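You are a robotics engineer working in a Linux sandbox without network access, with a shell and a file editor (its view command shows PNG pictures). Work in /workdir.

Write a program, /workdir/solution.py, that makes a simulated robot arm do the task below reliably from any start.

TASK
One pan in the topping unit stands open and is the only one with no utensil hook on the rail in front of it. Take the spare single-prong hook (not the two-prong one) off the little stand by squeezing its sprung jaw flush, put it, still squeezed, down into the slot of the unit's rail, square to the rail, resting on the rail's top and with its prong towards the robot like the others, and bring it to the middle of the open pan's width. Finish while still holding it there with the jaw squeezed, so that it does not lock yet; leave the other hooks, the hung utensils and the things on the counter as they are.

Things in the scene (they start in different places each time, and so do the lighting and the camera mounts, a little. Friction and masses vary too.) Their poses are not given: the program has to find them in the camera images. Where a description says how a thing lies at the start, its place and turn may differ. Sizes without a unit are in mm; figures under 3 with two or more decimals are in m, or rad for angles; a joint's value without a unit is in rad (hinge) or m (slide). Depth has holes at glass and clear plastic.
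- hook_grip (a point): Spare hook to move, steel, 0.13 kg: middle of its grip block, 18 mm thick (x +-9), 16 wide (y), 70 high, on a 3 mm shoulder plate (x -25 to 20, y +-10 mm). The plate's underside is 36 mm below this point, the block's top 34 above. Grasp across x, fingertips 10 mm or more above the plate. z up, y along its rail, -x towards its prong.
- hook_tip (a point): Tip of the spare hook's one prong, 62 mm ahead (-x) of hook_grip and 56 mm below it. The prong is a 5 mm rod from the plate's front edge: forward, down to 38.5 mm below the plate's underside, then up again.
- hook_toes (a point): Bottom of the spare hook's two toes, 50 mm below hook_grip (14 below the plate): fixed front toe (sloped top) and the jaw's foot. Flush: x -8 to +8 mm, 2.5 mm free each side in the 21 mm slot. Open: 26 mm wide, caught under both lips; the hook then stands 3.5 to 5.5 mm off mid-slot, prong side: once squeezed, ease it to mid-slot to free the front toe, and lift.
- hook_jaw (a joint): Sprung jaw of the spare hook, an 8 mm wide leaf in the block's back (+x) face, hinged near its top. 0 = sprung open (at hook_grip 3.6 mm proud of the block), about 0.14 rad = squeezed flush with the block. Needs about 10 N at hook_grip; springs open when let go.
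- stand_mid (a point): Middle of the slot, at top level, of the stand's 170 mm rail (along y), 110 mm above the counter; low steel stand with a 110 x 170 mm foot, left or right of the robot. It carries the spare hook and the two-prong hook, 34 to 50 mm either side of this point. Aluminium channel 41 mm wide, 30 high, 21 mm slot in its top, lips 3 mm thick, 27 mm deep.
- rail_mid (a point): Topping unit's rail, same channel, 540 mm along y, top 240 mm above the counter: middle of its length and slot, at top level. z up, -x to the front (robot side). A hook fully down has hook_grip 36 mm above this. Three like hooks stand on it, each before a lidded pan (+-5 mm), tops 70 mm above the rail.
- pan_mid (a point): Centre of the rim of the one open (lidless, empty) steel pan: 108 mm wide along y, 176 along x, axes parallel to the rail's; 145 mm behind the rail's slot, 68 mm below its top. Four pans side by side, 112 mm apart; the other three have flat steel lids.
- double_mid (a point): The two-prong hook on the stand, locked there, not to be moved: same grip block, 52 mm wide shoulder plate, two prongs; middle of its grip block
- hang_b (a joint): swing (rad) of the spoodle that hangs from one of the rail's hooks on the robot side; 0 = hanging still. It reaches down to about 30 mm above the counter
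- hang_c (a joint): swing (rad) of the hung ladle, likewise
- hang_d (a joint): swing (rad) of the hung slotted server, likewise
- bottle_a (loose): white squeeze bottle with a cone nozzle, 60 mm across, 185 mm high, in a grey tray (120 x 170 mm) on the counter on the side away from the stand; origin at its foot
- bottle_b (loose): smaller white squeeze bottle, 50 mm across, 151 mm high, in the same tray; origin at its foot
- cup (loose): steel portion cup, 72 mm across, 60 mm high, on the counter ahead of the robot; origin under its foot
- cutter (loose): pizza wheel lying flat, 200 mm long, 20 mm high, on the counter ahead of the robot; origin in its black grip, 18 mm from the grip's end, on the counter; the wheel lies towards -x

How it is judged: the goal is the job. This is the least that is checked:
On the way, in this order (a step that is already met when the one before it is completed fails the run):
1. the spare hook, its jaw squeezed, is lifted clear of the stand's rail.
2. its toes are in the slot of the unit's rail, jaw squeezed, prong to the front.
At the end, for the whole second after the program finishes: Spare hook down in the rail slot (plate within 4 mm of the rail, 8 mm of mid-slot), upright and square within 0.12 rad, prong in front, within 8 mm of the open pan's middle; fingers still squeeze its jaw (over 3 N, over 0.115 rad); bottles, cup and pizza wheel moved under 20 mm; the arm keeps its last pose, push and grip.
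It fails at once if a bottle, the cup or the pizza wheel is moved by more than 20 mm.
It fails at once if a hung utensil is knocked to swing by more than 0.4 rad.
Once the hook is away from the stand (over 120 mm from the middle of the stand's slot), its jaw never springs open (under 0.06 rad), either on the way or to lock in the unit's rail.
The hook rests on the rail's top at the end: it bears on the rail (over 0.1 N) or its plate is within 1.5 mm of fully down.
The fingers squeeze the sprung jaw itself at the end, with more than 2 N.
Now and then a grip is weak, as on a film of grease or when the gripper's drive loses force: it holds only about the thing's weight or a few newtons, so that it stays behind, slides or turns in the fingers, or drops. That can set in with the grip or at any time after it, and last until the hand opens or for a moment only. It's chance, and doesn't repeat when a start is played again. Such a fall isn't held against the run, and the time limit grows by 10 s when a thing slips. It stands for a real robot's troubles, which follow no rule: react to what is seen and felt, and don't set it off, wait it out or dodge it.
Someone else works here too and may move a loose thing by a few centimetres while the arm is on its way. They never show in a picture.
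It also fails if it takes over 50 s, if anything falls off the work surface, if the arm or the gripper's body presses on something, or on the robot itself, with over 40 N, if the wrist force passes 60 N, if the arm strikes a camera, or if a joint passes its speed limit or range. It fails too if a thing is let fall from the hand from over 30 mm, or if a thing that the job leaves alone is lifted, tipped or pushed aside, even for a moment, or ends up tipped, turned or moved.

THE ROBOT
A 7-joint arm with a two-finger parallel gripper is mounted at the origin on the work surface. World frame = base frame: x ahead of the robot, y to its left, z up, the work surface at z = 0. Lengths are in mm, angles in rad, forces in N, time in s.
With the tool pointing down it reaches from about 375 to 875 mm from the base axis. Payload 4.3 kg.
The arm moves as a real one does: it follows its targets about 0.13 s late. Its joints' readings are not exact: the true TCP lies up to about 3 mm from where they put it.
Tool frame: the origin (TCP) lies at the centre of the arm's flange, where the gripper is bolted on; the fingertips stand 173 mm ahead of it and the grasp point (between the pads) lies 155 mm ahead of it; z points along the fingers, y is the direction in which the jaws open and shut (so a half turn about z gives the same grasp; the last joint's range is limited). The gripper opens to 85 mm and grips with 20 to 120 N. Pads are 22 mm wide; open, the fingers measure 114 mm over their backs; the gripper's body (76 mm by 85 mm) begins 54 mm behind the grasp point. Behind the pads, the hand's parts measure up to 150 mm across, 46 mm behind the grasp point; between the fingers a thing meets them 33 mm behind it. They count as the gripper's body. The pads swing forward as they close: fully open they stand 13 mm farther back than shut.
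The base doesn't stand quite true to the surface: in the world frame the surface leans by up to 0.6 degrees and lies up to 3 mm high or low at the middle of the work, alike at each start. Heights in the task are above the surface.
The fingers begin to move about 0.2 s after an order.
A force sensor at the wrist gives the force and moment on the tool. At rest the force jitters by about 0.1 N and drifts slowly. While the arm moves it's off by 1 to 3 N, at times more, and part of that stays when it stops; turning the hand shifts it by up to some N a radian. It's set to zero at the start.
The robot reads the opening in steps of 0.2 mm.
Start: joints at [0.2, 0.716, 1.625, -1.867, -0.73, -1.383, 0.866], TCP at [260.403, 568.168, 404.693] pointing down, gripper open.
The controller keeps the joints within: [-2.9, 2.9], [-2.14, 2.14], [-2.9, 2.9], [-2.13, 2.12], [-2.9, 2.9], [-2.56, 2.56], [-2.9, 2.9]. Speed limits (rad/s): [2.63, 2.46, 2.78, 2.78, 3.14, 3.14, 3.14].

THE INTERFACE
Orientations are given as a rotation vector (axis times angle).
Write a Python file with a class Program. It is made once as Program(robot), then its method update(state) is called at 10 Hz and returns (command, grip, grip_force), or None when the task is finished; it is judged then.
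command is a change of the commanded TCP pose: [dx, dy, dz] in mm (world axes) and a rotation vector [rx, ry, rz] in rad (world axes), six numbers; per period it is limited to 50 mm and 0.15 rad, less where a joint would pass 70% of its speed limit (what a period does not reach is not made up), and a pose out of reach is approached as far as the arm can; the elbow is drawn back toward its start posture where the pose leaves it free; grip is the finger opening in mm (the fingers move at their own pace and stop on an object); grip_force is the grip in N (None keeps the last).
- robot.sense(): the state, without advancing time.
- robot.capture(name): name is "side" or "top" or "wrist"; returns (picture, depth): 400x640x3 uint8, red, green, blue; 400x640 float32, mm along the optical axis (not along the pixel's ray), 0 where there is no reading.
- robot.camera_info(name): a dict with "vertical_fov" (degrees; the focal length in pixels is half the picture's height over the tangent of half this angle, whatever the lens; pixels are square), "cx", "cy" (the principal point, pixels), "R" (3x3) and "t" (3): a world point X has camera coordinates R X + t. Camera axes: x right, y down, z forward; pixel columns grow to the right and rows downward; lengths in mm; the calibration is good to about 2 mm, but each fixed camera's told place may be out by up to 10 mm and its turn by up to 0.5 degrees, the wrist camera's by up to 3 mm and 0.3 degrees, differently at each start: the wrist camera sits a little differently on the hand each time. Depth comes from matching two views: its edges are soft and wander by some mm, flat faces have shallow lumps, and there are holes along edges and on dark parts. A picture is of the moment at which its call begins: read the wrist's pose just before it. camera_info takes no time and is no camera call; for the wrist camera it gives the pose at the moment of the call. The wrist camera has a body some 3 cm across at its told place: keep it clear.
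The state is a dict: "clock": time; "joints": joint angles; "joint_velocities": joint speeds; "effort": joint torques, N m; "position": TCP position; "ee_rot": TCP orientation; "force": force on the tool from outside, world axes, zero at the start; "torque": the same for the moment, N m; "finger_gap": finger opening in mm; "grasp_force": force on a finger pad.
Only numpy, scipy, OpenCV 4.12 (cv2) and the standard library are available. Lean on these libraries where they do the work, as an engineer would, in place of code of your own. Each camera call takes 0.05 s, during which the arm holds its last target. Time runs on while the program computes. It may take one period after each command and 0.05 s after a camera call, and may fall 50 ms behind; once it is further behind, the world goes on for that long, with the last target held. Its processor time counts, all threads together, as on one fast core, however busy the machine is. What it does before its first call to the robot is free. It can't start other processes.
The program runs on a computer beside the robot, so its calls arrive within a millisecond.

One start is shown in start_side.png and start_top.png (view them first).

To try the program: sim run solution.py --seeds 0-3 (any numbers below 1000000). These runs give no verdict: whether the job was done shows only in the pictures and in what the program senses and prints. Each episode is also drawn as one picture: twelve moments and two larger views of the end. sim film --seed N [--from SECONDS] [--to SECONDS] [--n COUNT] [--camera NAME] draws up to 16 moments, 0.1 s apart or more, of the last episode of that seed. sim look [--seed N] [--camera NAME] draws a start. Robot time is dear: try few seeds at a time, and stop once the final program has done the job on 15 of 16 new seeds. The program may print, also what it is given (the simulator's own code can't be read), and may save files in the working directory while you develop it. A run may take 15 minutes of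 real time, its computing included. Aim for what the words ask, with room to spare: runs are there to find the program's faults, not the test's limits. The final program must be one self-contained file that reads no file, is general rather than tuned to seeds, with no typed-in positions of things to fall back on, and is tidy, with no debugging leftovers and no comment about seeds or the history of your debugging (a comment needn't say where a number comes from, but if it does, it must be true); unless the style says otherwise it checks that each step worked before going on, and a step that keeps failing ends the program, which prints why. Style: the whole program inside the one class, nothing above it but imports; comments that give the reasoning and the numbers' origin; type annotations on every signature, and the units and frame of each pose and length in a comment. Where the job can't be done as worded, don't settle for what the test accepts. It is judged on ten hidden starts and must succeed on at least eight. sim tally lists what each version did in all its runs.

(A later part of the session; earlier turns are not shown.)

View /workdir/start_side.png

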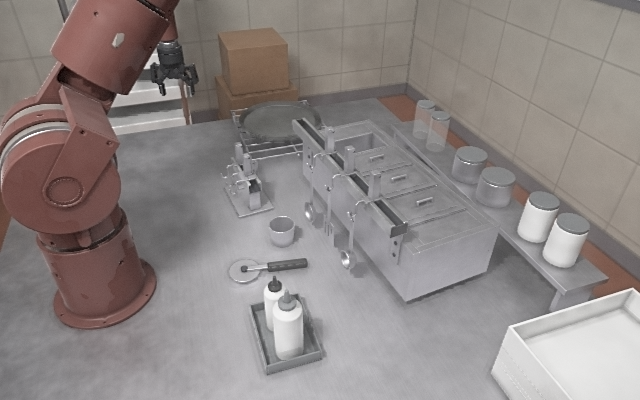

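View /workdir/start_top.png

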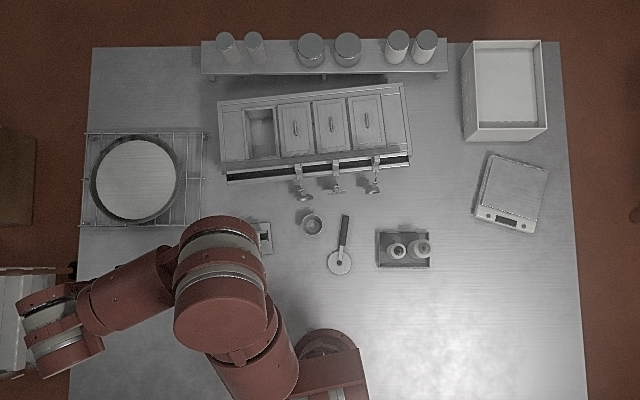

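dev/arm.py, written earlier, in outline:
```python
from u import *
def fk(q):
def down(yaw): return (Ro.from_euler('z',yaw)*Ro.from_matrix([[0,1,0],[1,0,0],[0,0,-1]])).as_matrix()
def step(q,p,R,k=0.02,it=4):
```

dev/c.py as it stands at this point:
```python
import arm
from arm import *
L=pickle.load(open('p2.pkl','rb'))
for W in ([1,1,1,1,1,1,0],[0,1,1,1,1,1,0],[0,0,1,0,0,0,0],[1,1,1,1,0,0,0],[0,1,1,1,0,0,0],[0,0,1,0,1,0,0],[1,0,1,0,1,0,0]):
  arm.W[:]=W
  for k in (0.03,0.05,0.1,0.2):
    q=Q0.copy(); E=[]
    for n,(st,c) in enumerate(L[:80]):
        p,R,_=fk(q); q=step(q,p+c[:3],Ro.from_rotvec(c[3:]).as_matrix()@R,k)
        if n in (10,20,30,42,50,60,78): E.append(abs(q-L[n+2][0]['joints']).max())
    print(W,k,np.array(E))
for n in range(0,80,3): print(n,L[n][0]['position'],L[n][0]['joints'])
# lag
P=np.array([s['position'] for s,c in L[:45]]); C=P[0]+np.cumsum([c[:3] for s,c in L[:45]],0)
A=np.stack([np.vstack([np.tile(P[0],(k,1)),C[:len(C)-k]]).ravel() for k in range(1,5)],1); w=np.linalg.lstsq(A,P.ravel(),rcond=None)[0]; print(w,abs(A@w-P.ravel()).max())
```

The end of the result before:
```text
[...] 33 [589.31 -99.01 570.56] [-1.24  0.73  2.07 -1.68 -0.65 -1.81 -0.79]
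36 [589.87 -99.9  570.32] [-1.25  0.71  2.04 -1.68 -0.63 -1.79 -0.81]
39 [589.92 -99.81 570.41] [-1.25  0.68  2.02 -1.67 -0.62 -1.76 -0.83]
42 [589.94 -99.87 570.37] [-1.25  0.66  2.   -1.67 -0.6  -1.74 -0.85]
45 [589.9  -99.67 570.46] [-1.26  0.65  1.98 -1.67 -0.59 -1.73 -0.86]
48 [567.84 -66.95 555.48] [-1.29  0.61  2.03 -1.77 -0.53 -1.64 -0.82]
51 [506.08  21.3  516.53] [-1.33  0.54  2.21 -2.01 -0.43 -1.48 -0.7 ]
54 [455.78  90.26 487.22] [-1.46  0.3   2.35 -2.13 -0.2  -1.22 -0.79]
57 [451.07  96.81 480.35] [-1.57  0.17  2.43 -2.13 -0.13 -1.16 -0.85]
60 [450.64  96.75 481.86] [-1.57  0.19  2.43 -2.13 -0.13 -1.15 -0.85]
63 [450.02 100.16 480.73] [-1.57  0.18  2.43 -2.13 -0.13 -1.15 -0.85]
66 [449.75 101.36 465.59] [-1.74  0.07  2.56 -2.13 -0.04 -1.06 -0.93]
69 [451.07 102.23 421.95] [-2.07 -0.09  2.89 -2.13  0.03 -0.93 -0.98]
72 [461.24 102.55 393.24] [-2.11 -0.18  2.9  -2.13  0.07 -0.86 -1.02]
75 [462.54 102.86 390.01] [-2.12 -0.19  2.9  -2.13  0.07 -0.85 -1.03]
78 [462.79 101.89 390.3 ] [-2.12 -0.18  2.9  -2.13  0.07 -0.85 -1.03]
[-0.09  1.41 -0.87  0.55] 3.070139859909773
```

```bash
cd /workdir/dev; cat > c.py <<'E'
import arm
from arm import *
arm.W[:]=[0,1,1,1,0,0,0]
def go(q,p,yaw,v,w=4,tag=''):
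    p=np.array(p,float); p0,R0,_=fk(q); rv=Ro.from_matrix(down(yaw)@R0.T).as_rotvec()
    n=int(max(np.linalg.norm(p-p0)/v*15,np.linalg.norm(rv)/.06,2)); e=0; sp=0
    for u in np.r_[0.5-0.5*np.cos(np.pi*np.arange(1,n+1)/n),np.ones(w)]:
        t=p0+(p-p0)*u; q1=step(q,t,Ro.from_rotvec(rv*u).as_matrix()@R0,0.1); sp=max(sp,abs(q1-q).max()*10); q=q1; e=max(e,np.linalg.norm(fk(q)[0]-t))
    print(f'  {tag:8s} n={n} err {e:.1f} speed {sp:.1f}',q); return q
for sx,sy,dy,yaw,pan in [(355,220,-50,-.3,-168),(355,-220,50,.3,168),(355,-220,50,-.3,-168),(400,-350,-50,.3,168),(400,350,50,.3,168)]:
    print(sx,sy,dy,yaw)
    q=Q0.copy(); s=np.sign(sy)
    q=go(q,[520,330,570],0,400,0,'via')
    q=go(q,[590,pan,520],0,400,8,'rail')
    out=np.sqrt(600**2-sx**2)*s
    q=go(q,[590,pan,570],0,400,0,'up')
    q=go(q,[sx,out,570],yaw,400,0,'out')
    q=go(q,[sx,out,420],yaw,250,2,'down')
    q=go(q,[sx,sy-45,400],yaw,150,8,'look')
    q=go(q,[sx,sy+dy,380],yaw,100,8,'hover')
    q=go(q,[sx,sy+dy,308],yaw,60,25,'grasp')
    q=go(q,[sx,sy+dy,345],yaw,30,5,'lift')
    q=go(q,[sx,sy+dy,575],yaw,250,0,'up')
    q=go(q,[590,pan,575],0,300,4,'over')
    q=go(q,[590,pan,470],0,200,14,'over')
E
python3 c.py
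```

```text
355 220 -50 -0.3
  via      n=14 err 0.0 speed 1.0 [-0.47  0.7   1.98 -1.63 -0.66 -1.79 -0.12]
  rail     n=18 err 0.0 speed 0.8 [-1.32  0.73  1.93 -1.73 -0.68 -1.68 -0.94]
  up       n=2 err 0.0 speed 0.5 [-1.32  0.67  1.94 -1.63 -0.63 -1.75 -0.99]
  out      n=25 err 2.5 speed 2.0 [-1.16 -0.42  2.21 -1.51  0.34 -1.38 -0.24]
  down     n=9 err 0.0 speed 0.6 [-1.24 -0.57  2.33 -1.73  0.47 -1.05 -0.35]
  look     n=30 err 0.1 speed 2.0 [-1.71 -1.55  1.11 -2.13  1.29 -1.95 -2.03]
  hover    n=3 err 0.0 speed 1.3 [-1.88 -1.75  0.94 -2.13  1.37 -2.2  -2.14]
  grasp    n=17 err 9.1 speed 0.5 [-2.1  -2.06  0.67 -2.13  1.62 -2.56 -2.09]
  lift     n=17 err 0.0 speed 0.1 [-2.05 -1.95  0.73 -2.13  1.49 -2.47 -2.18]
  up       n=13 err 0.1 speed 0.9 [-1.51 -1.07  1.07 -1.86  0.93 -1.84 -1.72]
  over     n=20 err 0.5 speed 2.0 [-2.42 -0.46  2.22 -1.45  0.37 -1.41 -1.78]
  over     n=7 err 0.0 speed 0.5 [-2.45 -0.55  2.28 -1.62  0.44 -1.18 -1.84]
355 -220 50 0.3
  via      n=14 err 0.0 speed 1.0 [-0.47  0.7   1.98 -1.63 -0.66 -1.79 -0.12]
  rail     n=6 err 0.0 speed 0.8 [-0.76  0.7   1.9  -1.73 -0.65 -1.65 -0.41]
  up       n=2 err 0.0 speed 0.5 [-0.77  0.64  1.91 -1.63 -0.61 -1.73 -0.45]
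  out      n=25 err 0.0 speed 1.0 [-1.96  0.88  2.19 -1.68 -0.74 -1.95 -1.76]
  down     n=8 err 0.0 speed 0.6 [-1.98  0.89  1.93 -1.94 -0.81 -1.6  -1.77]
  look     n=21 err 74.6 speed 2.0 [-1.07  0.15  0.64 -2.13 -0.11 -0.9  -2.23]
  hover    n=14 err 0.0 speed 0.8 [-0.4   0.19  0.09 -2.13 -0.02 -0.82 -2.17]
  grasp    n=18 err 0.0 speed 0.2 [-0.19  0.39 -0.17 -2.13  0.11 -0.63 -2.3 ]
  lift     n=18 err 0.0 speed 0.1 [-0.27  0.29 -0.06 -2.13  0.03 -0.72 -2.22]
  up       n=13 err 0.0 speed 0.8 [-0.92 -0.12  0.58 -1.89  0.07 -1.35 -2.23]
  over     n=20 err 0.0 speed 1.4 [-0.67  0.42  1.56 -1.57 -0.42 -1.56 -0.69]
  over     n=7 err 0.0 speed 0.5 [-0.7   0.57  1.63 -1.8  -0.58 -1.42 -0.53]
355 -220 50 -0.3
  via      n=14 err 0.0 speed 1.0 [-0.47  0.7   1.98 -1.63 -0.66 -1.79 -0.12]
  rail     n=18 err 0.0 speed 0.8 [-1.32  0.73  1.93 -1.73 -0.68 -1.68 -0.94]
  up       n=2 err 0.0 speed 0.5 [-1.32  0.67  1.94 -1.63 -0.63 -1.75 -0.99]
  out      n=14 err 0.0 speed 0.9 [-2.02  0.66  1.99 -1.67 -0.61 -1.74 -1.32]
  down     n=9 err 0.0 speed 0.5 [-1.97  0.74  1.78 -1.93 -0.72 -1.44 -1.27]
  look     n=21 err 27.1 speed 2.0 [-1.07  0.15  0.64 -2.13 -0.11 -0.9  -1.63]
  hover    n=14 err 0.0 speed 0.8 [-0.4   0.19  0.09 -2.13 -0.02 -0.82 -1.57]
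  grasp    n=17 err 0.0 speed 0.2 [-0.19  0.39 -0.17 -2.13  0.11 -0.63 -1.7 ]
  lift     n=18 err 0.0 speed 0.1 [-0.27  0.29 -0.06 -2.13  0.03 -0.72 -1.62]
  up       n=13 err 0.0 speed 0.8 [-0.92 -0.12  0.58 -1.89  0.07 -1.35 -1.63]
  over     n=11 err 0.0 speed 0.8 [-1.12  0.36  1.35 -1.54 -0.36 -1.52 -1.33]
  over     n=7 err 0.0 speed 0.5 [-1.23  0.54  1.58 -1.79 -0.55 -1.39 -1.12]
400 -350 -50 0.3
  via      n=14 err 0.0 speed 1.0 [-0.47  0.7   1.98 -1.63 -0.66 -1.79 -0.12]
  rail     n=6 err 0.0 speed 0.8 [-0.76  0.7   1.9  -1.73 -0.65 -1.65 -0.41]
  up       n=2 err 0.0 speed 0.5 [-0.77  0.64  1.91 -1.63 -0.61 -1.73 -0.45]
  out      n=24 err 0.0 speed 0.9 [-1.88  0.84  2.16 -1.68 -0.72 -1.92 -1.69]
  down     n=8 err 0.0 speed 0.5 [-1.88  0.87  1.91 -1.94 -0.8  -1.57 -1.68]
  look     n=5 err 0.0 speed 0.4 [-1.88  0.73  1.85 -2.07 -0.71 -1.38 -1.64]
  hover    n=3 err 0.0 speed 0.3 [-1.85  0.7   1.76 -2.08 -0.72 -1.3  -1.68]
  grasp    n=18 err 0.0 speed 0.5 [-1.7   0.67  1.45 -2.13 -0.78 -1.07 -1.71]
  lift     n=18 err 0.1 speed 0.1 [-1.78  0.66  1.59 -2.11 -0.73 -1.17 -1.71]
  up       n=13 err 0.0 speed 0.5 [-2.    0.41  1.9  -1.73 -0.38 -1.55 -1.93]
  over     n=29 err 3.6 speed 1.7 [-1.86 -0.47  2.22 -1.45  0.37 -1.41 -1.23]
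  over     n=7 err 0.0 speed 0.5 [-1.9  -0.55  2.28 -1.62  0.44 -1.18 -1.29]
400 350 50 0.3
  via      n=14 err 0.0 speed 1.0 [-0.47  0.7   1.98 -1.63 -0.66 -1.79 -0.12]
  rail     n=6 err 0.0 speed 0.8 [-0.76  0.7   1.9  -1.73 -0.65 -1.65 -0.41]
  up       n=2 err 0.0 speed 0.5 [-0.77  0.64  1.91 -1.63 -0.61 -1.73 -0.45]
  out      n=12 err 0.0 speed 0.8 [-0.24  0.53  1.84 -1.66 -0.51 -1.63 -0.26]
  down     n=9 err 0.0 speed 0.5 [-0.17  0.66  1.69 -1.92 -0.67 -1.37 -0.16]
  look     n=14 err 0.0 speed 1.7 [-0.27  0.24  1.31 -2.13 -0.28 -0.97 -0.67]
  hover    n=14 err 0.0 speed 0.4 [-0.18  0.53  1.51 -2.05 -0.59 -1.13 -0.28]
  grasp    n=18 err 0.0 speed 0.2 [-0.13  0.67  1.45 -2.13 -0.78 -1.07 -0.14]
  lift     n=18 err 0.1 speed 0.1 [-0.21  0.66  1.59 -2.11 -0.73 -1.17 -0.14]
  up       n=13 err 0.0 speed 0.5 [-0.43  0.41  1.9  -1.73 -0.38 -1.55 -0.36]
  over     n=14 err 0.0 speed 0.5 [-0.75  0.53  1.78 -1.6  -0.52 -1.65 -0.55]
  over     n=7 err 0.0 speed 0.4 [-0.72  0.62  1.71 -1.8  -0.62 -1.46 -0.48]
```

```bash
cd /workdir/dev; cat > c.py <<'E'
import arm,sys
from arm import *
arm.W[:]=[0,1,1,1,0,0,0]
def go(q,p,yaw,v,w=4,tag='',polar=False):
    p=np.array(p,float); p0,R0,_=fk(q); rv=Ro.from_matrix(down(yaw)@R0.T).as_rotvec()
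    n=int(max(np.linalg.norm(p-p0)/v*15,np.linalg.norm(rv)/.06,2)); e=0; sp=0
    pol=lambda p:np.array([np.hypot(p[0],p[1]),np.arctan2(p[1],p[0]),p[2]])
    for u in np.r_[0.5-0.5*np.cos(np.pi*np.arange(1,n+1)/n),np.ones(w)]:
        t=p0+(p-p0)*u
        if polar: c=pol(p0)+(pol(p)-pol(p0))*u; t=np.array([c[0]*np.cos(c[1]),c[0]*np.sin(c[1]),c[2]])
        q1=step(q,t,Ro.from_rotvec(rv*u).as_matrix()@R0,0.1); sp=max(sp,abs(q1-q).max()*10); q=q1; e=max(e,np.linalg.norm(fk(q)[0]-t))
    print(f'  {tag:8s} n={n} err {e:.1f} speed {sp:.1f}',q); return q
RR=680
def ring(p,z): r=np.hypot(p[0],p[1]); return [p[0]*RR/r,p[1]*RR/r,z]
for sx,sy,dy,yaw,pan in [(355,220,-50,-.3,-200),(355,-220,50,.3,200),(400,-350,-50,.3,200),(380,-280,-40,.3,200),(380,280,40,-.3,-200),(400,350,50,.3,168)]:
    print(sx,sy,dy,yaw)
    q=Q0.copy(); s=np.sign(sy)
    out=np.sqrt(RR**2-sx**2)*s
    for rep in range(2):
        if s<0 or rep:
            q=go(q,ring(fk(q)[0],565),0,400,0,'up')
            q=go(q,[sx,out,565],yaw,450,0,'swing',True)
        q=go(q,[sx,out,400],yaw,250,2,'down')
        q=go(q,[sx,sy-45,400],yaw,170,8,'look')
        if rep: break
        q=go(q,[sx,sy+dy,380],yaw,100,8,'hover')
        q=go(q,[sx,sy+dy,308],yaw,60,25,'grasp')
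        q=go(q,[sx,sy+dy,345],yaw,30,5,'lift')
        q=go(q,[sx,sy+dy,565],yaw,250,0,'up')
        q=go(q,ring(fk(q)[0],565),yaw,300,0,'out')
        q=go(q,ring([590,pan],565),0,300,0,'swing',True)
        q=go(q,[560,pan,565],0,300,4,'over')
        q=go(q,[560,pan,440],0,100,34,'in')
E
python3 c.py
```

```text
355 220 -50 -0.3
  down     n=5 err 0.0 speed 0.8 [ 0.18  0.84  1.59 -1.7  -0.84 -1.5   0.59]
  look     n=35 err 79.7 speed 2.0 [ 0.39  0.14  0.21 -2.13 -0.04 -0.88 -0.64]
  hover    n=3 err 0.0 speed 0.6 [ 0.5   0.19  0.09 -2.13 -0.02 -0.82 -0.67]
  grasp    n=18 err 0.0 speed 0.2 [ 0.71  0.39 -0.17 -2.13  0.11 -0.63 -0.81]
  lift     n=18 err 0.0 speed 0.1 [ 0.62  0.29 -0.06 -2.13  0.03 -0.72 -0.73]
  up       n=13 err 0.4 speed 0.7 [-0.02 -0.11  0.58 -1.91  0.06 -1.33 -0.73]
  out      n=14 err 0.0 speed 0.8 [-0.24  0.54  1.3  -1.34 -0.52 -1.63 -0.29]
  swing    n=25 err 0.0 speed 0.6 [-1.16  0.69  1.69 -1.41 -0.7  -1.77 -1.17]
  over     n=4 err 0.0 speed 1.0 [-1.44  0.52  1.85 -1.68 -0.5  -1.61 -1.14]
  in       n=18 err 0.0 speed 0.2 [-1.37  0.61  1.7  -1.91 -0.62 -1.37 -1.07]
  up       n=5 err 0.0 speed 1.5 [-1.16  0.66  1.63 -1.4  -0.67 -1.74 -1.22]
  swing    n=28 err 0.0 speed 0.9 [ 0.22  0.64  1.58 -1.39 -0.64 -1.72  0.42]
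  down     n=9 err 0.0 speed 0.5 [ 0.2   0.8   1.53 -1.69 -0.8  -1.46  0.56]
  look     n=35 err 47.6 speed 2.0 [ 0.39  0.14  0.21 -2.13 -0.04 -0.88 -0.64]
355 -220 50 0.3
  up       n=7 err 0.0 speed 1.2 [ 0.29  0.73  1.76 -1.42 -0.74 -1.81  0.33]
  swing    n=40 err 0.0 speed 0.9 [-1.88  0.82  1.89 -1.43 -0.83 -1.9  -2.06]
  down     n=9 err 0.0 speed 0.5 [-1.89  0.91  1.69 -1.71 -0.9  -1.58 -2.  ]
  look     n=27 err 9.3 speed 2.0 [-1.07  0.15  0.64 -2.13 -0.11 -0.9  -2.23]
  hover    n=14 err 0.0 speed 0.8 [-0.4   0.19  0.09 -2.13 -0.02 -0.82 -2.17]
  grasp    n=18 err 0.0 speed 0.2 [-0.19  0.39 -0.17 -2.13  0.11 -0.63 -2.3 ]
  lift     n=18 err 0.0 speed 0.1 [-0.27  0.29 -0.06 -2.13  0.03 -0.72 -2.22]
  up       n=13 err 0.4 speed 0.7 [-0.92 -0.11  0.58 -1.91  0.06 -1.33 -2.23]
  out      n=14 err 0.0 speed 0.8 [-1.13  0.54  1.3  -1.34 -0.52 -1.63 -1.78]
  swing    n=25 err 0.0 speed 0.7 [-0.47  0.63  1.56 -1.39 -0.64 -1.71 -0.58]
  over     n=4 err 0.0 speed 1.0 [-0.73  0.45  1.75 -1.67 -0.44 -1.56 -0.53]
  in       n=18 err 0.0 speed 0.2 [-0.68  0.6   1.69 -1.91 -0.61 -1.37 -0.39]
  up       n=5 err 0.0 speed 1.5 [-0.48  0.66  1.63 -1.4  -0.67 -1.74 -0.54]
  swing    n=28 err 0.0 speed 0.9 [-1.88  0.78  1.83 -1.42 -0.79 -1.86 -2.09]
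  down     n=9 err 0.0 speed 0.5 [-1.88  0.89  1.66 -1.71 -0.88 -1.55 -2.02]
  look     n=27 err 7.6 speed 2.0 [-1.07  0.15  0.64 -2.13 -0.11 -0.9  -2.23]
400 -350 -50 0.3
  up       n=7 err 0.0 speed 1.2 [ 0.29  0.73  1.76 -1.42 -0.74 -1.81  0.33]
  swing    n=39 err 0.0 speed 0.9 [-1.8   0.82  1.89 -1.43 -0.82 -1.9  -1.99]
  down     n=9 err 0.0 speed 0.5 [-1.81  0.91  1.69 -1.71 -0.9  -1.58 -1.93]
  look     n=13 err 0.0 speed 0.4 [-1.87  0.65  1.78 -2.06 -0.66 -1.3  -1.7 ]
  hover    n=3 err 0.0 speed 0.2 [-1.84  0.66  1.71 -2.07 -0.69 -1.26 -1.71]
  grasp    n=18 err 0.0 speed 0.5 [-1.7   0.67  1.45 -2.13 -0.78 -1.07 -1.71]
  lift     n=18 err 0.1 speed 0.1 [-1.78  0.66  1.59 -2.11 -0.73 -1.17 -1.71]
  up       n=13 err 0.0 speed 0.4 [-1.99  0.41  1.89 -1.75 -0.39 -1.53 -1.93]
  out      n=5 err 0.0 speed 1.1 [-1.61  0.67  1.65 -1.4  -0.68 -1.75 -1.95]
  swing    n=35 err 0.0 speed 0.6 [-0.49  0.66  1.62 -1.4  -0.66 -1.74 -0.56]
  over     n=4 err 0.0 speed 1.0 [-0.75  0.48  1.79 -1.68 -0.47 -1.58 -0.5 ]
  in       n=18 err 0.0 speed 0.2 [-0.68  0.61  1.7  -1.91 -0.61 -1.37 -0.39]
  up       n=5 err 0.0 speed 1.5 [-0.48  0.66  1.63 -1.4  -0.67 -1.74 -0.54]
  swing    n=27 err 0.0 speed 0.8 [-1.8   0.78  1.83 -1.42 -0.79 -1.86 -2.02]
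  down     n=9 err 0.0 speed 0.5 [-1.8   0.88  1.66 -1.71 -0.88 -1.55 -1.94]
  look     n=13 err 0.0 speed 0.4 [-1.86  0.64  1.77 -2.06 -0.65 -1.29 -1.71]
380 -280 -40 0.3
  up       n=7 err 0.0 speed 1.2 [ 0.29  0.73  1.76 -1.42 -0.74 -1.81  0.33]
  swing    n=39 err 0.0 speed 0.9 [-1.84  0.82  1.9  -1.43 -0.83 -1.9  -2.02]
  down     n=9 err 0.0 speed 0.5 [-1.85  0.91  1.69 -1.71 -0.9  -1.58 -1.96]
  look     n=21 err 4.6 speed 1.7 [-1.6   0.23  1.27 -2.13 -0.27 -0.96 -2.05]
  hover    n=3 err 0.0 speed 1.0 [-1.43  0.25  1.06 -2.13 -0.28 -0.9  -2.08]
  grasp    n=18 err 0.0 speed 0.4 [-1.11  0.39  0.66 -2.13 -0.35 -0.73 -2.09]
  lift     n=18 err 0.0 speed 0.2 [-1.25  0.32  0.83 -2.13 -0.32 -0.82 -2.09]
  up       n=13 err 0.0 speed 0.6 [-1.66 -0.    1.2  -1.81  0.   -1.33 -2.33]
  out      n=9 err 0.0 speed 1.0 [-1.44  0.58  1.43 -1.37 -0.57 -1.66 -1.98]
  swing    n=33 err 0.0 speed 0.6 [-0.48  0.65  1.6  -1.4  -0.66 -1.73 -0.56]
  over     n=4 err 0.0 speed 1.0 [-0.74  0.47  1.78 -1.67 -0.46 -1.57 -0.51]
  in       n=18 err 0.0 speed 0.2 [-0.68  0.6   1.7  -1.91 -0.61 -1.37 -0.39]
  up       n=5 err 0.0 speed 1.5 [-0.48  0.66  1.63 -1.4  -0.67 -1.74 -0.54]
  swing    n=27 err 0.0 speed 0.9 [-1.83  0.78  1.83 -1.42 -0.79 -1.86 -2.05]
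  down     n=9 err 0.0 speed 0.5 [-1.84  0.89  1.66 -1.71 -0.88 -1.55 -1.98]
  look     n=21 err 0.7 speed 1.5 [-1.6   0.23  1.27 -2.13 -0.27 -0.96 -2.05]
380 280 40 -0.3
  down     n=7 err 0.0 speed 0.7 [ 0.13  0.84  1.59 -1.7  -0.84 -1.5   0.54]
  look     n=29 err 0.4 speed 2.0 [ 0.09  0.15  0.68 -2.13 -0.12 -0.9  -0.43]
  hover    n=13 err 0.8 speed 0.5 [-0.03  0.25  1.06 -2.13 -0.28 -0.9  -0.08]
  grasp    n=18 err 0.0 speed 0.4 [ 0.29  0.39  0.66 -2.13 -0.35 -0.73 -0.09]
  lift     n=18 err 0.0 speed 0.2 [ 0.15  0.32  0.83 -2.13 -0.32 -0.82 -0.09]
  up       n=13 err 0.0 speed 0.6 [-0.26 -0.    1.2  -1.81  0.   -1.33 -0.33]
  out      n=9 err 0.0 speed 1.0 [-0.05  0.58  1.43 -1.37 -0.57 -1.66  0.02]
  swing    n=33 err 0.0 speed 0.6 [-1.17  0.72  1.74 -1.42 -0.73 -1.8  -1.15]
  over     n=4 err 0.0 speed 1.0 [-1.44  0.56  1.89 -1.69 -0.52 -1.64 -1.11]
  in       n=18 err 0.0 speed 0.2 [-1.37  0.61  1.71 -1.91 -0.62 -1.37 -1.07]
  up       n=5 err 0.0 speed 1.5 [-1.16  0.66  1.63 -1.4  -0.67 -1.74 -1.22]
  swing    n=27 err 0.0 speed 0.9 [ 0.17  0.63  1.58 -1.39 -0.64 -1.72  0.37]
  down     n=9 err 0.0 speed 0.5 [ 0.15  0.8   1.53 -1.69 -0.8  -1.46  0.51]
  look     n=29 err 0.4 speed 2.0 [ 0.09  0.15  0.68 -2.13 -0.12 -0.9  -0.43]
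400 350 50 0.3
  down     n=12 err 0.0 speed 1.1 [ 0.07  0.92  1.7  -1.71 -0.91 -1.59 -0.04]
  look     n=21 err 3.7 speed 1.8 [-0.27  0.24  1.31 -2.13 -0.28 -0.97 -0.67]
  hover    n=14 err 0.0 speed 0.4 [-0.18  0.53  1.51 -2.05 -0.59 -1.13 -0.28]
  grasp    n=18 err 0.0 speed 0.2 [-0.13  0.67  1.45 -2.13 -0.78 -1.07 -0.14]
  lift     n=18 err 0.1 speed 0.1 [-0.21  0.66  1.59 -2.11 -0.73 -1.17 -0.14]
  up       n=13 err 0.0 speed 0.4 [-0.42  0.41  1.89 -1.75 -0.39 -1.53 -0.36]
  out      n=5 err 0.0 speed 1.1 [-0.04  0.67  1.65 -1.4  -0.68 -1.75 -0.38]
  swing    n=17 err 0.0 speed 0.5 [-0.55  0.68  1.67 -1.41 -0.69 -1.76 -0.58]
  over     n=4 err 0.0 speed 1.1 [-0.84  0.49  1.87 -1.71 -0.47 -1.59 -0.52]
  in       n=18 err 0.0 speed 0.2 [-0.76  0.59  1.72 -1.93 -0.6  -1.35 -0.44]
  up       n=5 err 0.0 speed 1.6 [-0.53  0.66  1.63 -1.4  -0.67 -1.74 -0.59]
  swing    n=14 err 0.0 speed 0.7 [ 0.11  0.68  1.67 -1.41 -0.69 -1.76 -0.22]
  down     n=9 err 0.0 speed 0.5 [ 0.1   0.83  1.57 -1.7  -0.83 -1.49 -0.1 ]
  look     n=21 err 0.1 speed 1.5 [-0.27  0.24  1.31 -2.13 -0.28 -0.97 -0.67]
```

```bash
cd /workdir; cat > solution.py <<'E'
from collections.abc import Generator
from typing import Any

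import cv2
import numpy as np
from scipy import ndimage, stats
from scipy.spatial.transform import Rotation


class Program:
    """Moves the spare hook from its stand into the unit's rail, in front of the open pan."""

    Steps = Generator[np.ndarray, None, Any]
    View = dict[str, Any]

    class Failed(Exception):
        """A step did not work."""

    STAND_TOP, RAIL_TOP = 110.0, 240.0
    LIP_MID = 15.5
    BLOCK_TOP = 70.0
    PLATE_DEPTH = 155.0 + 7.0 + 36.0
    PAN_BEHIND, PAN_BELOW = 145.0, 68.0
    RING = 660.0
    TRAVEL_Z = 575.0
    DOWN = np.array([[0.0, 1, 0, 0], [1, 0, 0, 0], [0, 0, -1, 0], [0, 0, 0, 1]])

    def __init__(self, robot: Any) -> None:
        self.robot = robot
        self.state: dict[str, Any] = {}
        self.gap, self.squeeze = 85.0, 40.0
        self.goals: list[np.ndarray] = []
        self.camera_shift = np.zeros(3)
        self.steps = self.job()

    def update(self, state: dict[str, Any]) -> tuple[np.ndarray, float, float] | None:
        self.state = state
        try:
            return next(self.steps), self.gap, self.squeeze
        except StopIteration:
            return None
        except self.Failed as why:
            print(f"Giving up at {state['clock']:.1f} s: {why}")
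            return None

    def note(self, *a: Any) -> None:
        pass

    # geometry
    @staticmethod
    def frame(x: float = 0.0, y: float = 0.0, z: float = 0.0, yaw: float = 0.0) -> np.ndarray:
        c, s = np.cos(yaw), np.sin(yaw)
        return np.array([[c, -s, 0, x], [s, c, 0, y], [0, 0, 1, z], [0, 0, 0, 1.0]])

    @staticmethod
    def local(pose: np.ndarray, points: np.ndarray) -> np.ndarray:
        return (points - pose[:3, 3]) @ pose[:3, :3]

    @staticmethod
    def tcp(state: dict[str, Any]) -> np.ndarray:
        pose = np.eye(4)
        pose[:3, :3] = Rotation.from_rotvec(state["ee_rot"]).as_matrix()
        pose[:3, 3] = state["position"]
        return pose

    @staticmethod
    def change(start: np.ndarray, end: np.ndarray) -> np.ndarray:
        turn = Rotation.from_matrix(end[:3, :3] @ start[:3, :3].T).as_rotvec()
        return np.r_[end[:3, 3] - start[:3, 3], turn]

    def above(self, frame: np.ndarray, x: float, y: float, z: float) -> np.ndarray:
        return frame @ self.frame(x, y, z) @ self.DOWN

    # seeing
    def look(self, name: str = "wrist") -> View:
        tool = self.tcp(self.robot.sense())
        info = self.robot.camera_info(name)
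        depth = cv2.medianBlur(self.robot.capture(name)[1], 3)
        focal = depth.shape[0] / 2 / np.tan(np.radians(info["vertical_fov"]) / 2)
        lens = np.array([[focal, 0, info["cx"]], [0, focal, info["cy"]], [0, 0, 1]])
        camera = np.eye(4)
        camera[:3, :3] = info["R"].T
        camera[:3, 3] = -info["R"].T @ info["t"]
        if name == "wrist":
            camera[:3, 3] += tool[:3, :3] @ self.camera_shift
        else:
            depth[cv2.dilate(depth, np.ones((3, 3), np.uint8)) - depth > 25] = 0
        rays = (camera[:3, :3] @ np.linalg.inv(lens)).astype(np.float32)
        rows, columns = np.indices(depth.shape, np.float32)
        cloud = cv2.transform(cv2.merge([columns * depth, rows * depth, depth]),
                              np.c_[rays, camera[:3, 3]])
        heights = np.where(depth > 0, cloud[..., 2], np.nan)
        return {"points": cloud[depth > 0], "heights": heights, "lens": lens, "camera": camera, "tool": tool}

    def relief(self, view: View, frame: np.ndarray, xs: np.ndarray, ys: np.ndarray) -> np.ndarray:
        to_pixels = view["lens"] @ (np.linalg.inv(view["camera"]) @ frame)[:3, [0, 1, 3]]
        pixels = cv2.perspectiveTransform(np.dstack(np.meshgrid(xs, ys)), to_pixels).astype(np.float32)
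        return cv2.remap(view["heights"], pixels, None, cv2.INTER_NEAREST, borderValue=np.nan) - frame[2, 3]

    def levelled(self, view: View) -> np.ndarray:
        points = view["points"]
        reach = np.hypot(points[:, 0], points[:, 1])
        points = points[(points[:, 0] > 150) & (reach > 250) & (reach < 950)].astype(float)
        basis = np.c_[points[:, :2], np.ones(len(points))]
        heights = points[:, 2]
        for band in (30, 10, 5):
            flat = np.flatnonzero(abs(heights) < band)[::10]
            heights = points[:, 2] - basis @ np.linalg.lstsq(basis[flat], points[flat, 2], rcond=None)[0]
        return np.c_[points[:, :2], heights]

    def bars(self, points: np.ndarray, top: float) -> list[tuple[np.ndarray, float, float]]:
        if not len(points):
            return []
        cells = ((points[:, :2] - points[:, :2].min(0)) // 6).astype(int)
        grid = np.zeros(cells.max(0) + 1, bool)
        grid[tuple(cells.T)] = True
        labels = ndimage.label(ndimage.binary_dilation(grid, iterations=2))[0][tuple(cells.T)]
        found = []
        for label in np.flatnonzero(np.bincount(labels) >= 40):
            group = points[labels == label, :2]
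            (x, y), sides, angle = cv2.minAreaRect(group.astype(np.float32))
            yaw = np.radians(angle) + (np.pi / 2 if sides[0] > sides[1] else 0)
            yaw = (yaw + np.pi / 2) % np.pi - np.pi / 2
            found.append((self.frame(x, y, top, yaw), max(sides), min(sides)))
        return found

    def survey(self) -> tuple[np.ndarray, list[np.ndarray]]:
        top, side = (self.levelled(self.look(name)) for name in ("top", "side"))
        bars = self.bars(top[abs(top[:, 2] - self.RAIL_TOP + 5) < 17], self.RAIL_TOP)
        bars = [bar for bar in bars if 400 < bar[1] < 620 and bar[2] < 120]
        if not bars:
            raise self.Failed("the top camera shows no 540 mm rail")
        rail = min(bars, key=lambda bar: abs(bar[1] - 540))[0]
        seen = self.local(rail, top)
        lips = seen[(abs(seen[:, 0]) < 60) & (abs(seen[:, 1]) < 270) & (abs(seen[:, 2] + 5) < 17)]
        slope, offset = np.polyfit(lips[:, 1], lips[:, 0], 1)
        rail = rail @ self.frame(offset, yaw=-np.arctan(slope))
        seen = self.local(rail, top)
        floor = seen[(abs(seen[:, 0] - self.PAN_BEHIND) < 60) & (abs(seen[:, 1]) < 235)
                     & (seen[:, 2] < -self.PAN_BELOW - 30)]
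        if len(floor) < 200:
            raise self.Failed("the top camera shows no open pan")
        stands = []
        for points in (top, side):
            front = self.local(rail, points)[:, 0] < -105
            stands += self.bars(points[front & (points[:, 2] > 85) & (points[:, 2] < 190)], self.STAND_TOP)
        stands.sort(key=lambda bar: abs(bar[1] - 170) + abs(bar[2] - 50))
        self.note("stands", [(b[0][:2, 3], round(np.arctan2(b[0][1,0],b[0][0,0]),2), round(b[1]), round(b[2])) for b in stands])
        return rail @ self.frame(y=np.median(floor[:, 1])), [bar[0] for bar in stands if 80 < bar[1] < 260]

    def calibrate(self) -> None:
        view = self.look()
        x, y, z = self.local(view["tool"], view["points"]).T
        half = self.state["finger_gap"] / 2
        pads = (z > 128) & (z < 150)
        faces = [y[pads & (abs(x + 1) < 6) & (abs(y - side * half) < 5)] for side in (-1, 1)]
        if min(map(len, faces)) < 20:
            raise self.Failed("the wrist camera does not show the finger pads")
        middle = np.mean([np.median(face) for face in faces])
        rim = abs(abs(y - middle) - half - 3.5) < 2
        edge = np.median(x[pads & rim & (abs(x - 11) < 6)])
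        ledge = z[rim & (abs(x - edge + 5) < 4) & (abs(z - 122) < 6)]
        self.note("calib", middle, edge, len(ledge), np.median(ledge), [(len(f), np.median(f)) for f in faces])
        self.camera_shift = np.array([11 - edge, -middle, 0])

    def find_channel(self, view: View, guess: np.ndarray, top: float) -> np.ndarray | None:
        points = view["points"][::3]
        seen = self.local(guess, points)
        spread = np.hypot(seen[:, 0], seen[:, 1])
        counter = points[(spread < 250) & (abs(points[:, 2]) < 15), 2]
        if len(counter) < 100:
            return None
        level = np.median(counter) + top - guess[2, 3]
        flat = seen[(spread < 130) & (abs(seen[:, 2] - level) < 4)]
        across = abs(np.arange(-30, 31))
        profile = np.where(abs(across - self.LIP_MID) < 5, 1.0, -0.5)
        yaws = np.arange(-0.5, 0.5, 0.01)
        votes = np.array([np.correlate(np.histogram(flat[:, :2] @ (np.cos(yaw), np.sin(yaw)), 161, (-80.5, 80.5))[0],
                                       profile, "valid") for yaw in yaws])
        best, offset = np.unravel_index(votes.argmax(), votes.shape)
        channel = guess @ self.frame(z=level, yaw=yaws[best]) @ self.frame(offset - 50.0)
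        xs, ys = np.arange(-26, 26.1, 0.25), np.arange(-130, 130.1, 1.0)
        for _ in range(3):
            relief = self.relief(view, channel, xs, ys)
            lips = [(abs(relief) < 4) & (side * xs > 6) for side in (-1, 1)]
            widths = np.array([lip.sum(1) for lip in lips]) * 0.25
            rows = ((abs(widths - 10) < 2.5).all(0) & ~(relief > 6).any(1)
                    & ~(relief[:, abs(xs) < 6] > -8).any(1))
            if rows.sum() < 30:
                return None
            middles = np.mean([lip[rows] @ xs / lip[rows].sum(1) for lip in lips], 0)
            slope, offset = np.polyfit(ys[rows], middles, 1)
            rise = np.median(relief[rows][(lips[0] | lips[1])[rows]])
            channel = channel @ self.frame(offset, 0, rise, -np.arctan(slope))
        self.note("channel", channel[:3, 3], np.arctan2(channel[1, 0], channel[0, 0]), rows.sum(), np.std(middles), widths[:, rows].mean(1))
        return channel

    def find_blocks(self, view: View, channel: np.ndarray) -> list[np.ndarray]:
        xs, ys = np.arange(-30, 30, 0.5), np.arange(-150, 150, 0.5)
        relief = self.relief(view, channel @ self.frame(z=self.BLOCK_TOP), xs, ys)
        _, _, shapes, centres = cv2.connectedComponentsWithStats((abs(relief) < 3.5).astype(np.uint8))
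        return [np.array([xs[0], ys[0]]) + centre * 0.5 for shape, centre in zip(shapes[1:], centres[1:])
                if 200 < shape[cv2.CC_STAT_AREA] * 0.25 < 420]

    def plate_width(self, view: View, channel: np.ndarray, block: np.ndarray) -> float:
        relief = self.relief(view, channel @ self.frame(*block, 3), np.arange(-23, -19.9, 0.5), np.arange(-34, 34.0))
        return float(((abs(relief) < 2).mean(1) > 0.4).sum())

    def find_pan(self, view: View, rail: np.ndarray) -> float | None:
        ys = np.arange(-100, 100, 0.5)
        relief = self.relief(view, rail @ self.frame(self.PAN_BEHIND, 0, -self.PAN_BELOW), np.arange(-60, 40.0, 2), ys)
        runs = ndimage.find_objects(ndimage.label((relief < -4).mean(1) > 0.5)[0])
        for (run,) in runs:
            rims = relief[np.clip([run.start - 8, run.stop + 7], 0, len(ys) - 1)]
            if 75 < np.ptp(ys[run]) < 112 and ((abs(rims) < 5).mean(1) > 0.5).all():
                self.note("pan", ys[run].mean(), np.ptp(ys[run]))
                return float(ys[run].mean())
        return None

    # moving
    def steer(self, goal: np.ndarray, free: bool = False) -> np.ndarray:
        command = self.change(self.goals[-1], goal)
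        if free:
            error = self.lag_error()
            stride = abs(self.change(self.goals[-3], self.goals[-1]))
            slack = 0.1 * np.repeat([stride[:3].max(), stride[3:].max()], 3) + np.repeat([0.3, 0.002], 3)
            command += 0.25 * (error - error.clip(-slack, slack))
        self.goals = self.goals[-2:] + [goal]
        return command

    def lag_error(self) -> np.ndarray:
        now = self.tcp(self.state)
        return 0.7 * self.change(now, self.goals[-2]) + 0.3 * self.change(now, self.goals[-3])

    def move(self, end: np.ndarray, speed: float, swing: bool = False, guard: float = 15.0) -> Steps:
        start = self.goals[-1]
        step = self.change(start, end)
        ends = np.array([start[:3, 3], end[:3, 3]])
        radius, bearing = np.hypot(ends[:, 0], ends[:, 1]), np.arctan2(ends[:, 1], ends[:, 0])
        length = max(np.linalg.norm(step[:3]), swing * radius.max() * np.ptp(bearing))
        count = int(np.ceil(np.pi / 2 * 10 * max(length / speed, np.linalg.norm(step[3:]) / 1.0, 0.1)))
        rest = self.state["force"]
        for share in (1 - np.cos(np.linspace(0, np.pi, count + 1)[1:])) / 2:
            goal = np.eye(4)
            goal[:3, :3] = Rotation.from_rotvec(share * step[3:]).as_matrix() @ start[:3, :3]
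            goal[:3, 3] = start[:3, 3] + share * step[:3]
            if swing:
                r, b = np.interp(share, (0, 1), radius), np.interp(share, (0, 1), bearing)
                goal[:2, 3] = r * np.cos(b), r * np.sin(b)
            yield self.steer(goal, True)
            for waited in range(31):
                if np.linalg.norm(self.state["force"] - rest) > guard:
                    raise self.Failed("the hand ran into something")
                if np.linalg.norm(self.lag_error()[:3]) < 15:
                    break
                yield self.steer(goal, True)
            else:
                raise self.Failed("the arm cannot follow its path")

    def settle(self, within: float = 1.0) -> Steps:
        calm = 0
        for _ in range(40):
            before = self.state["position"]
            yield self.steer(self.goals[-1], True)
            error = self.change(self.tcp(self.state), self.goals[-1])
            still = np.linalg.norm(self.state["position"] - before) < within / 2
            calm = calm + 1 if still and np.linalg.norm(error[:3]) < within and np.linalg.norm(error[3:]) < 0.01 else 0
            if calm == 2:
                return
        raise self.Failed("the arm does not reach its pose")

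    def wait(self, periods: int) -> Steps:
        for _ in range(periods):
            yield self.steer(self.goals[-1])

    def on_ring(self, pose: np.ndarray, z: float) -> np.ndarray:
        pose = pose.copy()
        pose[:2, 3] *= self.RING / np.hypot(*pose[:2, 3])
        pose[2, 3] = z
        return pose

    def approach_stand(self, pose: np.ndarray) -> Steps:
        gate = pose.copy()
        gate[0, 3] -= 50
        gate[1, 3] = np.copysign(np.sqrt(self.RING ** 2 - gate[0, 3] ** 2), pose[1, 3])
        if np.linalg.norm(self.change(self.goals[-1], gate)[:2]) > 200:
            yield from self.move(self.on_ring(self.goals[-1], self.TRAVEL_Z), 400)
            yield from self.move(self.on_ring(gate, self.TRAVEL_Z), 600, swing=True)
        yield from self.move(gate, 400)
        yield from self.move(pose, 220)
        yield from self.settle(2.0)

    # job
    def find_spare(self, stand: np.ndarray) -> Steps:
        for _ in range(3):
            view = self.look()
            channel = self.find_channel(view, stand, self.STAND_TOP)
            if channel is None:
                return None
            blocks = self.find_blocks(view, channel)
            widths = [self.plate_width(view, channel, block) for block in blocks]
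            self.note("blocks", blocks, widths)
            if not blocks:
                return None
            stand = channel @ self.frame(y=np.mean([block[1] for block in blocks]))
            if len(blocks) == 2 and 12 < min(widths) < 28 and max(widths) > 36:
                x, y = blocks[int(np.argmin(widths))]
                return channel @ self.frame(y=y), x
            yield from self.move(self.above(stand, 0, -35, 295), 150)
            yield from self.settle(2.0)
        return None

    def job(self) -> Steps:
        self.goals = [self.tcp(self.state)] * 3
        self.calibrate()
        rail, stands = self.survey()
        self.gap = 50.0
        yield from self.approach_stand(self.above(stands[0], 0, -30, 305))
        seat, off = yield from self.find_spare(stands[0])
        yield from self.move(self.above(seat, off, 0, 262), 150)
        yield from self.settle()
        blocks = self.find_blocks(self.look(), seat)
        self.note("hover", blocks, off)
        block = min(blocks, key=lambda b: abs(b[1]))
        seat = seat @ self.frame(block[0] - off, block[1])
        yield from self.move(self.above(seat, off + 1.5, 0, self.PLATE_DEPTH), 80)
        yield from self.settle()
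        self.look()
        self.note("close")
        self.gap = 0.0
        yield from self.wait(12)
        self.look()
        self.note("ease")
        for x in np.linspace(off + 1.5, 0, 5):
            yield self.steer(self.above(seat, x, 0, self.PLATE_DEPTH))
        yield from self.wait(3)
        self.note("lift")
        for z in np.r_[np.arange(0.5, 8, 0.5), np.arange(8, 30, 2)]:
            yield self.steer(self.above(seat, 0, 0, self.PLATE_DEPTH + z))
        yield from self.wait(3)
        self.look()
        up = self.goals[-1].copy()
        up[2, 3] = self.TRAVEL_Z
        yield from self.move(up, 250)
        self.look()
        over = self.above(rail, 0, 0, self.TRAVEL_Z - self.RAIL_TOP)
        yield from self.move(self.on_ring(up, self.TRAVEL_Z), 300)
        yield from self.move(self.on_ring(over, self.TRAVEL_Z), 400, swing=True)
        yield from self.move(over, 300)
        yield from self.move(self.above(rail, 0, 0, self.PLATE_DEPTH + 45), 200)
        yield from self.settle()
        for z in (25, 18):
            view = self.look()
            rail = self.find_channel(view, rail, self.RAIL_TOP)
            rail = rail @ self.frame(y=self.find_pan(view, rail))
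            yield from self.move(self.above(rail, 0, 0, self.PLATE_DEPTH + z), 100)
            yield from self.settle()
        self.note("insert")
        rest = self.state["force"]
        for z in np.arange(18, -6, -0.5):
            yield self.steer(self.above(rail, 0, 0, self.PLATE_DEPTH + z))
            if self.state["force"][2] - rest[2] > 3:
                break
        self.note("down", z)
        yield from self.wait(8)
        self.look()
E
cat > dev/tail.py <<'E'

import pickle as _pk
np.set_printoptions(precision=2,suppress=True,linewidth=220,legacy='1.25')
_Base=Program
class _Spy:
    def __init__(s,r): s.r=r; s.shots=[]
    def sense(s): return s.r.sense()
    def camera_info(s,n): return s.r.camera_info(n)
    def capture(s,n):
        st=s.r.sense(); i=s.r.camera_info(n); c=s.r.capture(n); s.shots.append((n,c,i,st)); return c
class Program(_Base):
    def __init__(s,r):
        super().__init__(_Spy(r)); s.log=[]; s.notes=[]; s.key=int(abs(r.camera_info('side')['t'][0])*1000)
    def note(s,*a):
        a=[round(float(x),3) if isinstance(x,(float,np.floating)) else x for x in a]
        s.notes.append((s.state['clock'],a)); print(f"{s.state['clock']:.1f}",*a)
    def dump(s):
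        _pk.dump(dict(log=s.log,shots=s.robot.shots,notes=s.notes,shift=s.camera_shift),open(f'dev/runs/{s.key}.pkl','wb'))
    def update(s,st):
        if not s.log: print('key',s.key)
        try: r=super().update(st)
        except Exception: s.dump(); raise
        s.log.append((st,s.goals[-1] if s.goals else None,r))
        if r is None or np.linalg.norm(st['force'])>30 or st['clock']>49.5 and len(s.log)%20==0: s.dump()
        return r
E
mkdir -p dev/runs; cat > dev/go.sh <<'E'
cd /workdir; cat solution.py dev/tail.py > dev/wrapped.py; sim run dev/wrapped.py --seeds $1
E
cat > dev/off.py <<'E'
import sys,glob,pickle,numpy as np,time
sys.path.insert(0,'/workdir'); np.set_printoptions(precision=1,suppress=True,linewidth=220,legacy='1.25')
from solution import Program
class R:
    def __init__(s,d): s.d=d
    def sense(s): return s.d['st']
    def camera_info(s,n): return s.d[n][1]
    def capture(s,n): return s.d[n][0]
class P(Program):
    def note(s,*a): print('  ',*a)
def mk(shot,shift=None):
    n,c,i,st=shot; p=P(R({'st':st,n:(c,i)})); p.state=st
    if shift is not None: p.camera_shift=shift
    return p,p.look(n)
if __name__=='__main__':
  for f in sorted(glob.glob('p0_*.pkl')):
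    d=pickle.load(open(f,'rb')); p=P(R(d)); p.state=d['st']; t=time.process_time(); p.calibrate(); r,s=p.survey(); print(f,r[:3,3],round(np.arctan2(r[1,0],r[0,0]),3),time.process_time()-t)
E
cd dev; python3 off.py
```

```text
   calib 2.5377499439059967 8.753279651187173 192 121.99069649337994 [(334, -40.2181749364771), (763, 45.29367482428909)]
   stands [(array([ 390.4, -301.1]), 0.06, 168, 48), (array([ 387.4, -299.7]), 0.06, 168, 65), (array([402.2, 239.1]), -1.33, 49, 40), (array([385.8, 310.9]), 0.3, 37, 29)]
p0_0.pkl [ 566.1 -108.8  240. ] -0.081 0.14425484700000002
   calib 0.19053024754367343 9.97720516167195 156 121.10196494480032 [(367, -42.42971245151963), (693, 42.810772946606974)]
   stands [(array([391. , 275.2]), 0.05, 150, 44), (array([ 351.4, -283.3]), 0.39, 136, 53), (array([ 363.6, -294.7]), 0.32, 53, 48), (array([ 336. , -213.8]), 0.01, 45, 41)]
p0_1.pkl [ 603.  -133.2  240. ] 0.096 0.15697604199999993
   calib 3.2725742104135875 9.336248327166466 204 121.15873216216983 [(323, -39.45779199525347), (752, 46.00294041608065)]
   stands [(array([ 396.9, -332.4]), 0.25, 166, 47), (array([ 387.3, -334.2]), 0.22, 167, 67), (array([386.2, 255.9]), -0.57, 107, 51)]
p0_2.pkl [603.4 -17.2 240. ] -0.106 0.15967412599999986
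   calib 1.3638190927025207 11.056811243680476 166 121.05698811023923 [(362, -41.31599000885639), (681, 44.04362819426143)]
   stands [(array([387.7, 245.7]), -0.27, 157, 52), (array([ 420.3, -315.7]), 0.95, 55, 46), (array([ 409. , -319.8]), 1.06, 55, 41), (array([ 390.7, -237.2]), 1.23, 48, 39), (array([ 401.9, -227.5]), 1.56, 41, 40), (array([379.5, 173.8]), -0.35, 38, 29)]
p0_473959.pkl [ 589.5 -125.4  240. ] -0.052 0.1617830819999999
   calib 2.9128552782270276 13.105270145409698 135 123.08706500624969 [(178, -39.77525689612405), (709, 45.600967452578104)]
   stands [(array([ 378.7, -288.6]), -0.12, 161, 46), (array([ 370.2, -288.2]), -0.1, 164, 65), (array([340.6, 196.6]), 0.34, 125, 52), (array([361.8, 163.7]), -1.11, 52, 39)]
p0_474595.pkl [627.5 170.2 240. ] -0.05 0.16074158900000013
   calib 3.436428448788714 10.839166914795276 184 120.99682136378037 [(289, -39.37110807545351), (774, 46.24396497303094)]
   stands [(array([ 380.4, -307.8]), 0.3, 164, 51), (array([ 360.2, -312.2]), 0.34, 169, 65), (array([381.4, 258.9]), 0.25, 113, 54)]
p0_485011.pkl [617.7 111.2 240. ] 0.039 0.1733913009999999
   calib 2.193354978063663 11.854688137239311 200 120.02544729814886 [(317, -40.539718765745555), (669, 44.92642872187288)]
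   stands [(array([ 368.4, -243.3]), 0.25, 162, 51), (array([ 360. , -251.1]), 0.31, 169, 61), (array([344. , 243.3]), 1.21, 57, 40)]
p0_485475.pkl [589.2 244.7 240. ] -0.072 0.17688254699999995
   calib 2.3781543964401735 11.27165595626586 158 120.33016418122679 [(353, -40.29283549783364), (685, 45.04914429071399)]
   stands [(array([352.2, 296.6]), 0.3, 158, 45), (array([ 362.5, -341. ]), -1.55, 56, 45), (array([ 359.4, -339. ]), 0.12, 49, 48), (array([ 368.3, -268.4]), 0.06, 46, 45), (array([ 361.9, -262.3]), 0.69, 42, 37)]
p0_492689.pkl [542.6  61.5 240. ] 0.015 0.1754234050000001
   calib 3.120109072799199 10.780178495320799 168 119.93558195199341 [(318, -39.687611345453824), (740, 45.92782949105222)]
   stands [(array([353.5, 310.9]), -0.1, 148, 49), (array([ 401., -203.]), -1.34, 43, 39), (array([ 400.4, -204.5]), 1.21, 38, 38), (array([ 435.1, -266.2]), 0.01, 50, 22), (array([ 435.4, -266.1]), -0.03, 44, 21)]
p0_492867.pkl [556.2 -27.6 240. ] -0.022 0.17503569300000033
   calib 2.2863896549197307 11.743287929501614 150 123.8248187410814 [(293, -40.39246640994183), (752, 44.965245719781294)]
   stands [(array([ 373. , -269.3]), 0.09, 162, 49), (array([ 370.9, -278.5]), 0.1, 171, 64), (array([328.8, 278.1]), 0.37, 115, 52)]
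p0_500242.pkl [604.7 -41.1 240. ] -0.088 0.1710948750000001
   calib 2.9977903704882074 8.548920755603096 145 122.39981993513213 [(352, -39.718101597925305), (735, 45.71368233890172)]
   stands [(array([ 344.7, -330.5]), -0.15, 166, 47), (array([ 347.8, -330.9]), -0.11, 166, 66), (array([399.8, 171.3]), -1.32, 50, 44), (array([405.2, 167.5]), 0.34, 44, 43)]
p0_508536.pkl [519.4  15.2 240. ] -0.095 0.1860553089999999
   calib 0.46352982081468497 9.367847209348447 135 123.10890984704135 [(330, -42.182036539468285), (650, 43.109096181097655)]
   stands [(array([361.3, 283.3]), -0.13, 153, 45), (array([ 386.3, -245.9]), 0.21, 120, 52), (array([ 392.8, -249.6]), 0.11, 120, 53)]
p0_516557.pkl [608.3  89.2 240. ] -0.073 0.19580502599999994
   calib 1.0672586061389318 10.38923046210467 141 120.92777724484888 [(345, -41.40502817414762), (511, 43.53954538642548)]
   stands [(array([ 395.6, -361.3]), 0.12, 164, 49), (array([ 388.3, -368.3]), 0.14, 163, 65), (array([339.9, 181.3]), 0.37, 109, 50), (array([355.9, 151. ]), -1.2, 56, 23)]
p0_517619.pkl [574.6  22.7 240. ] 0.052 0.1706917429999999
```

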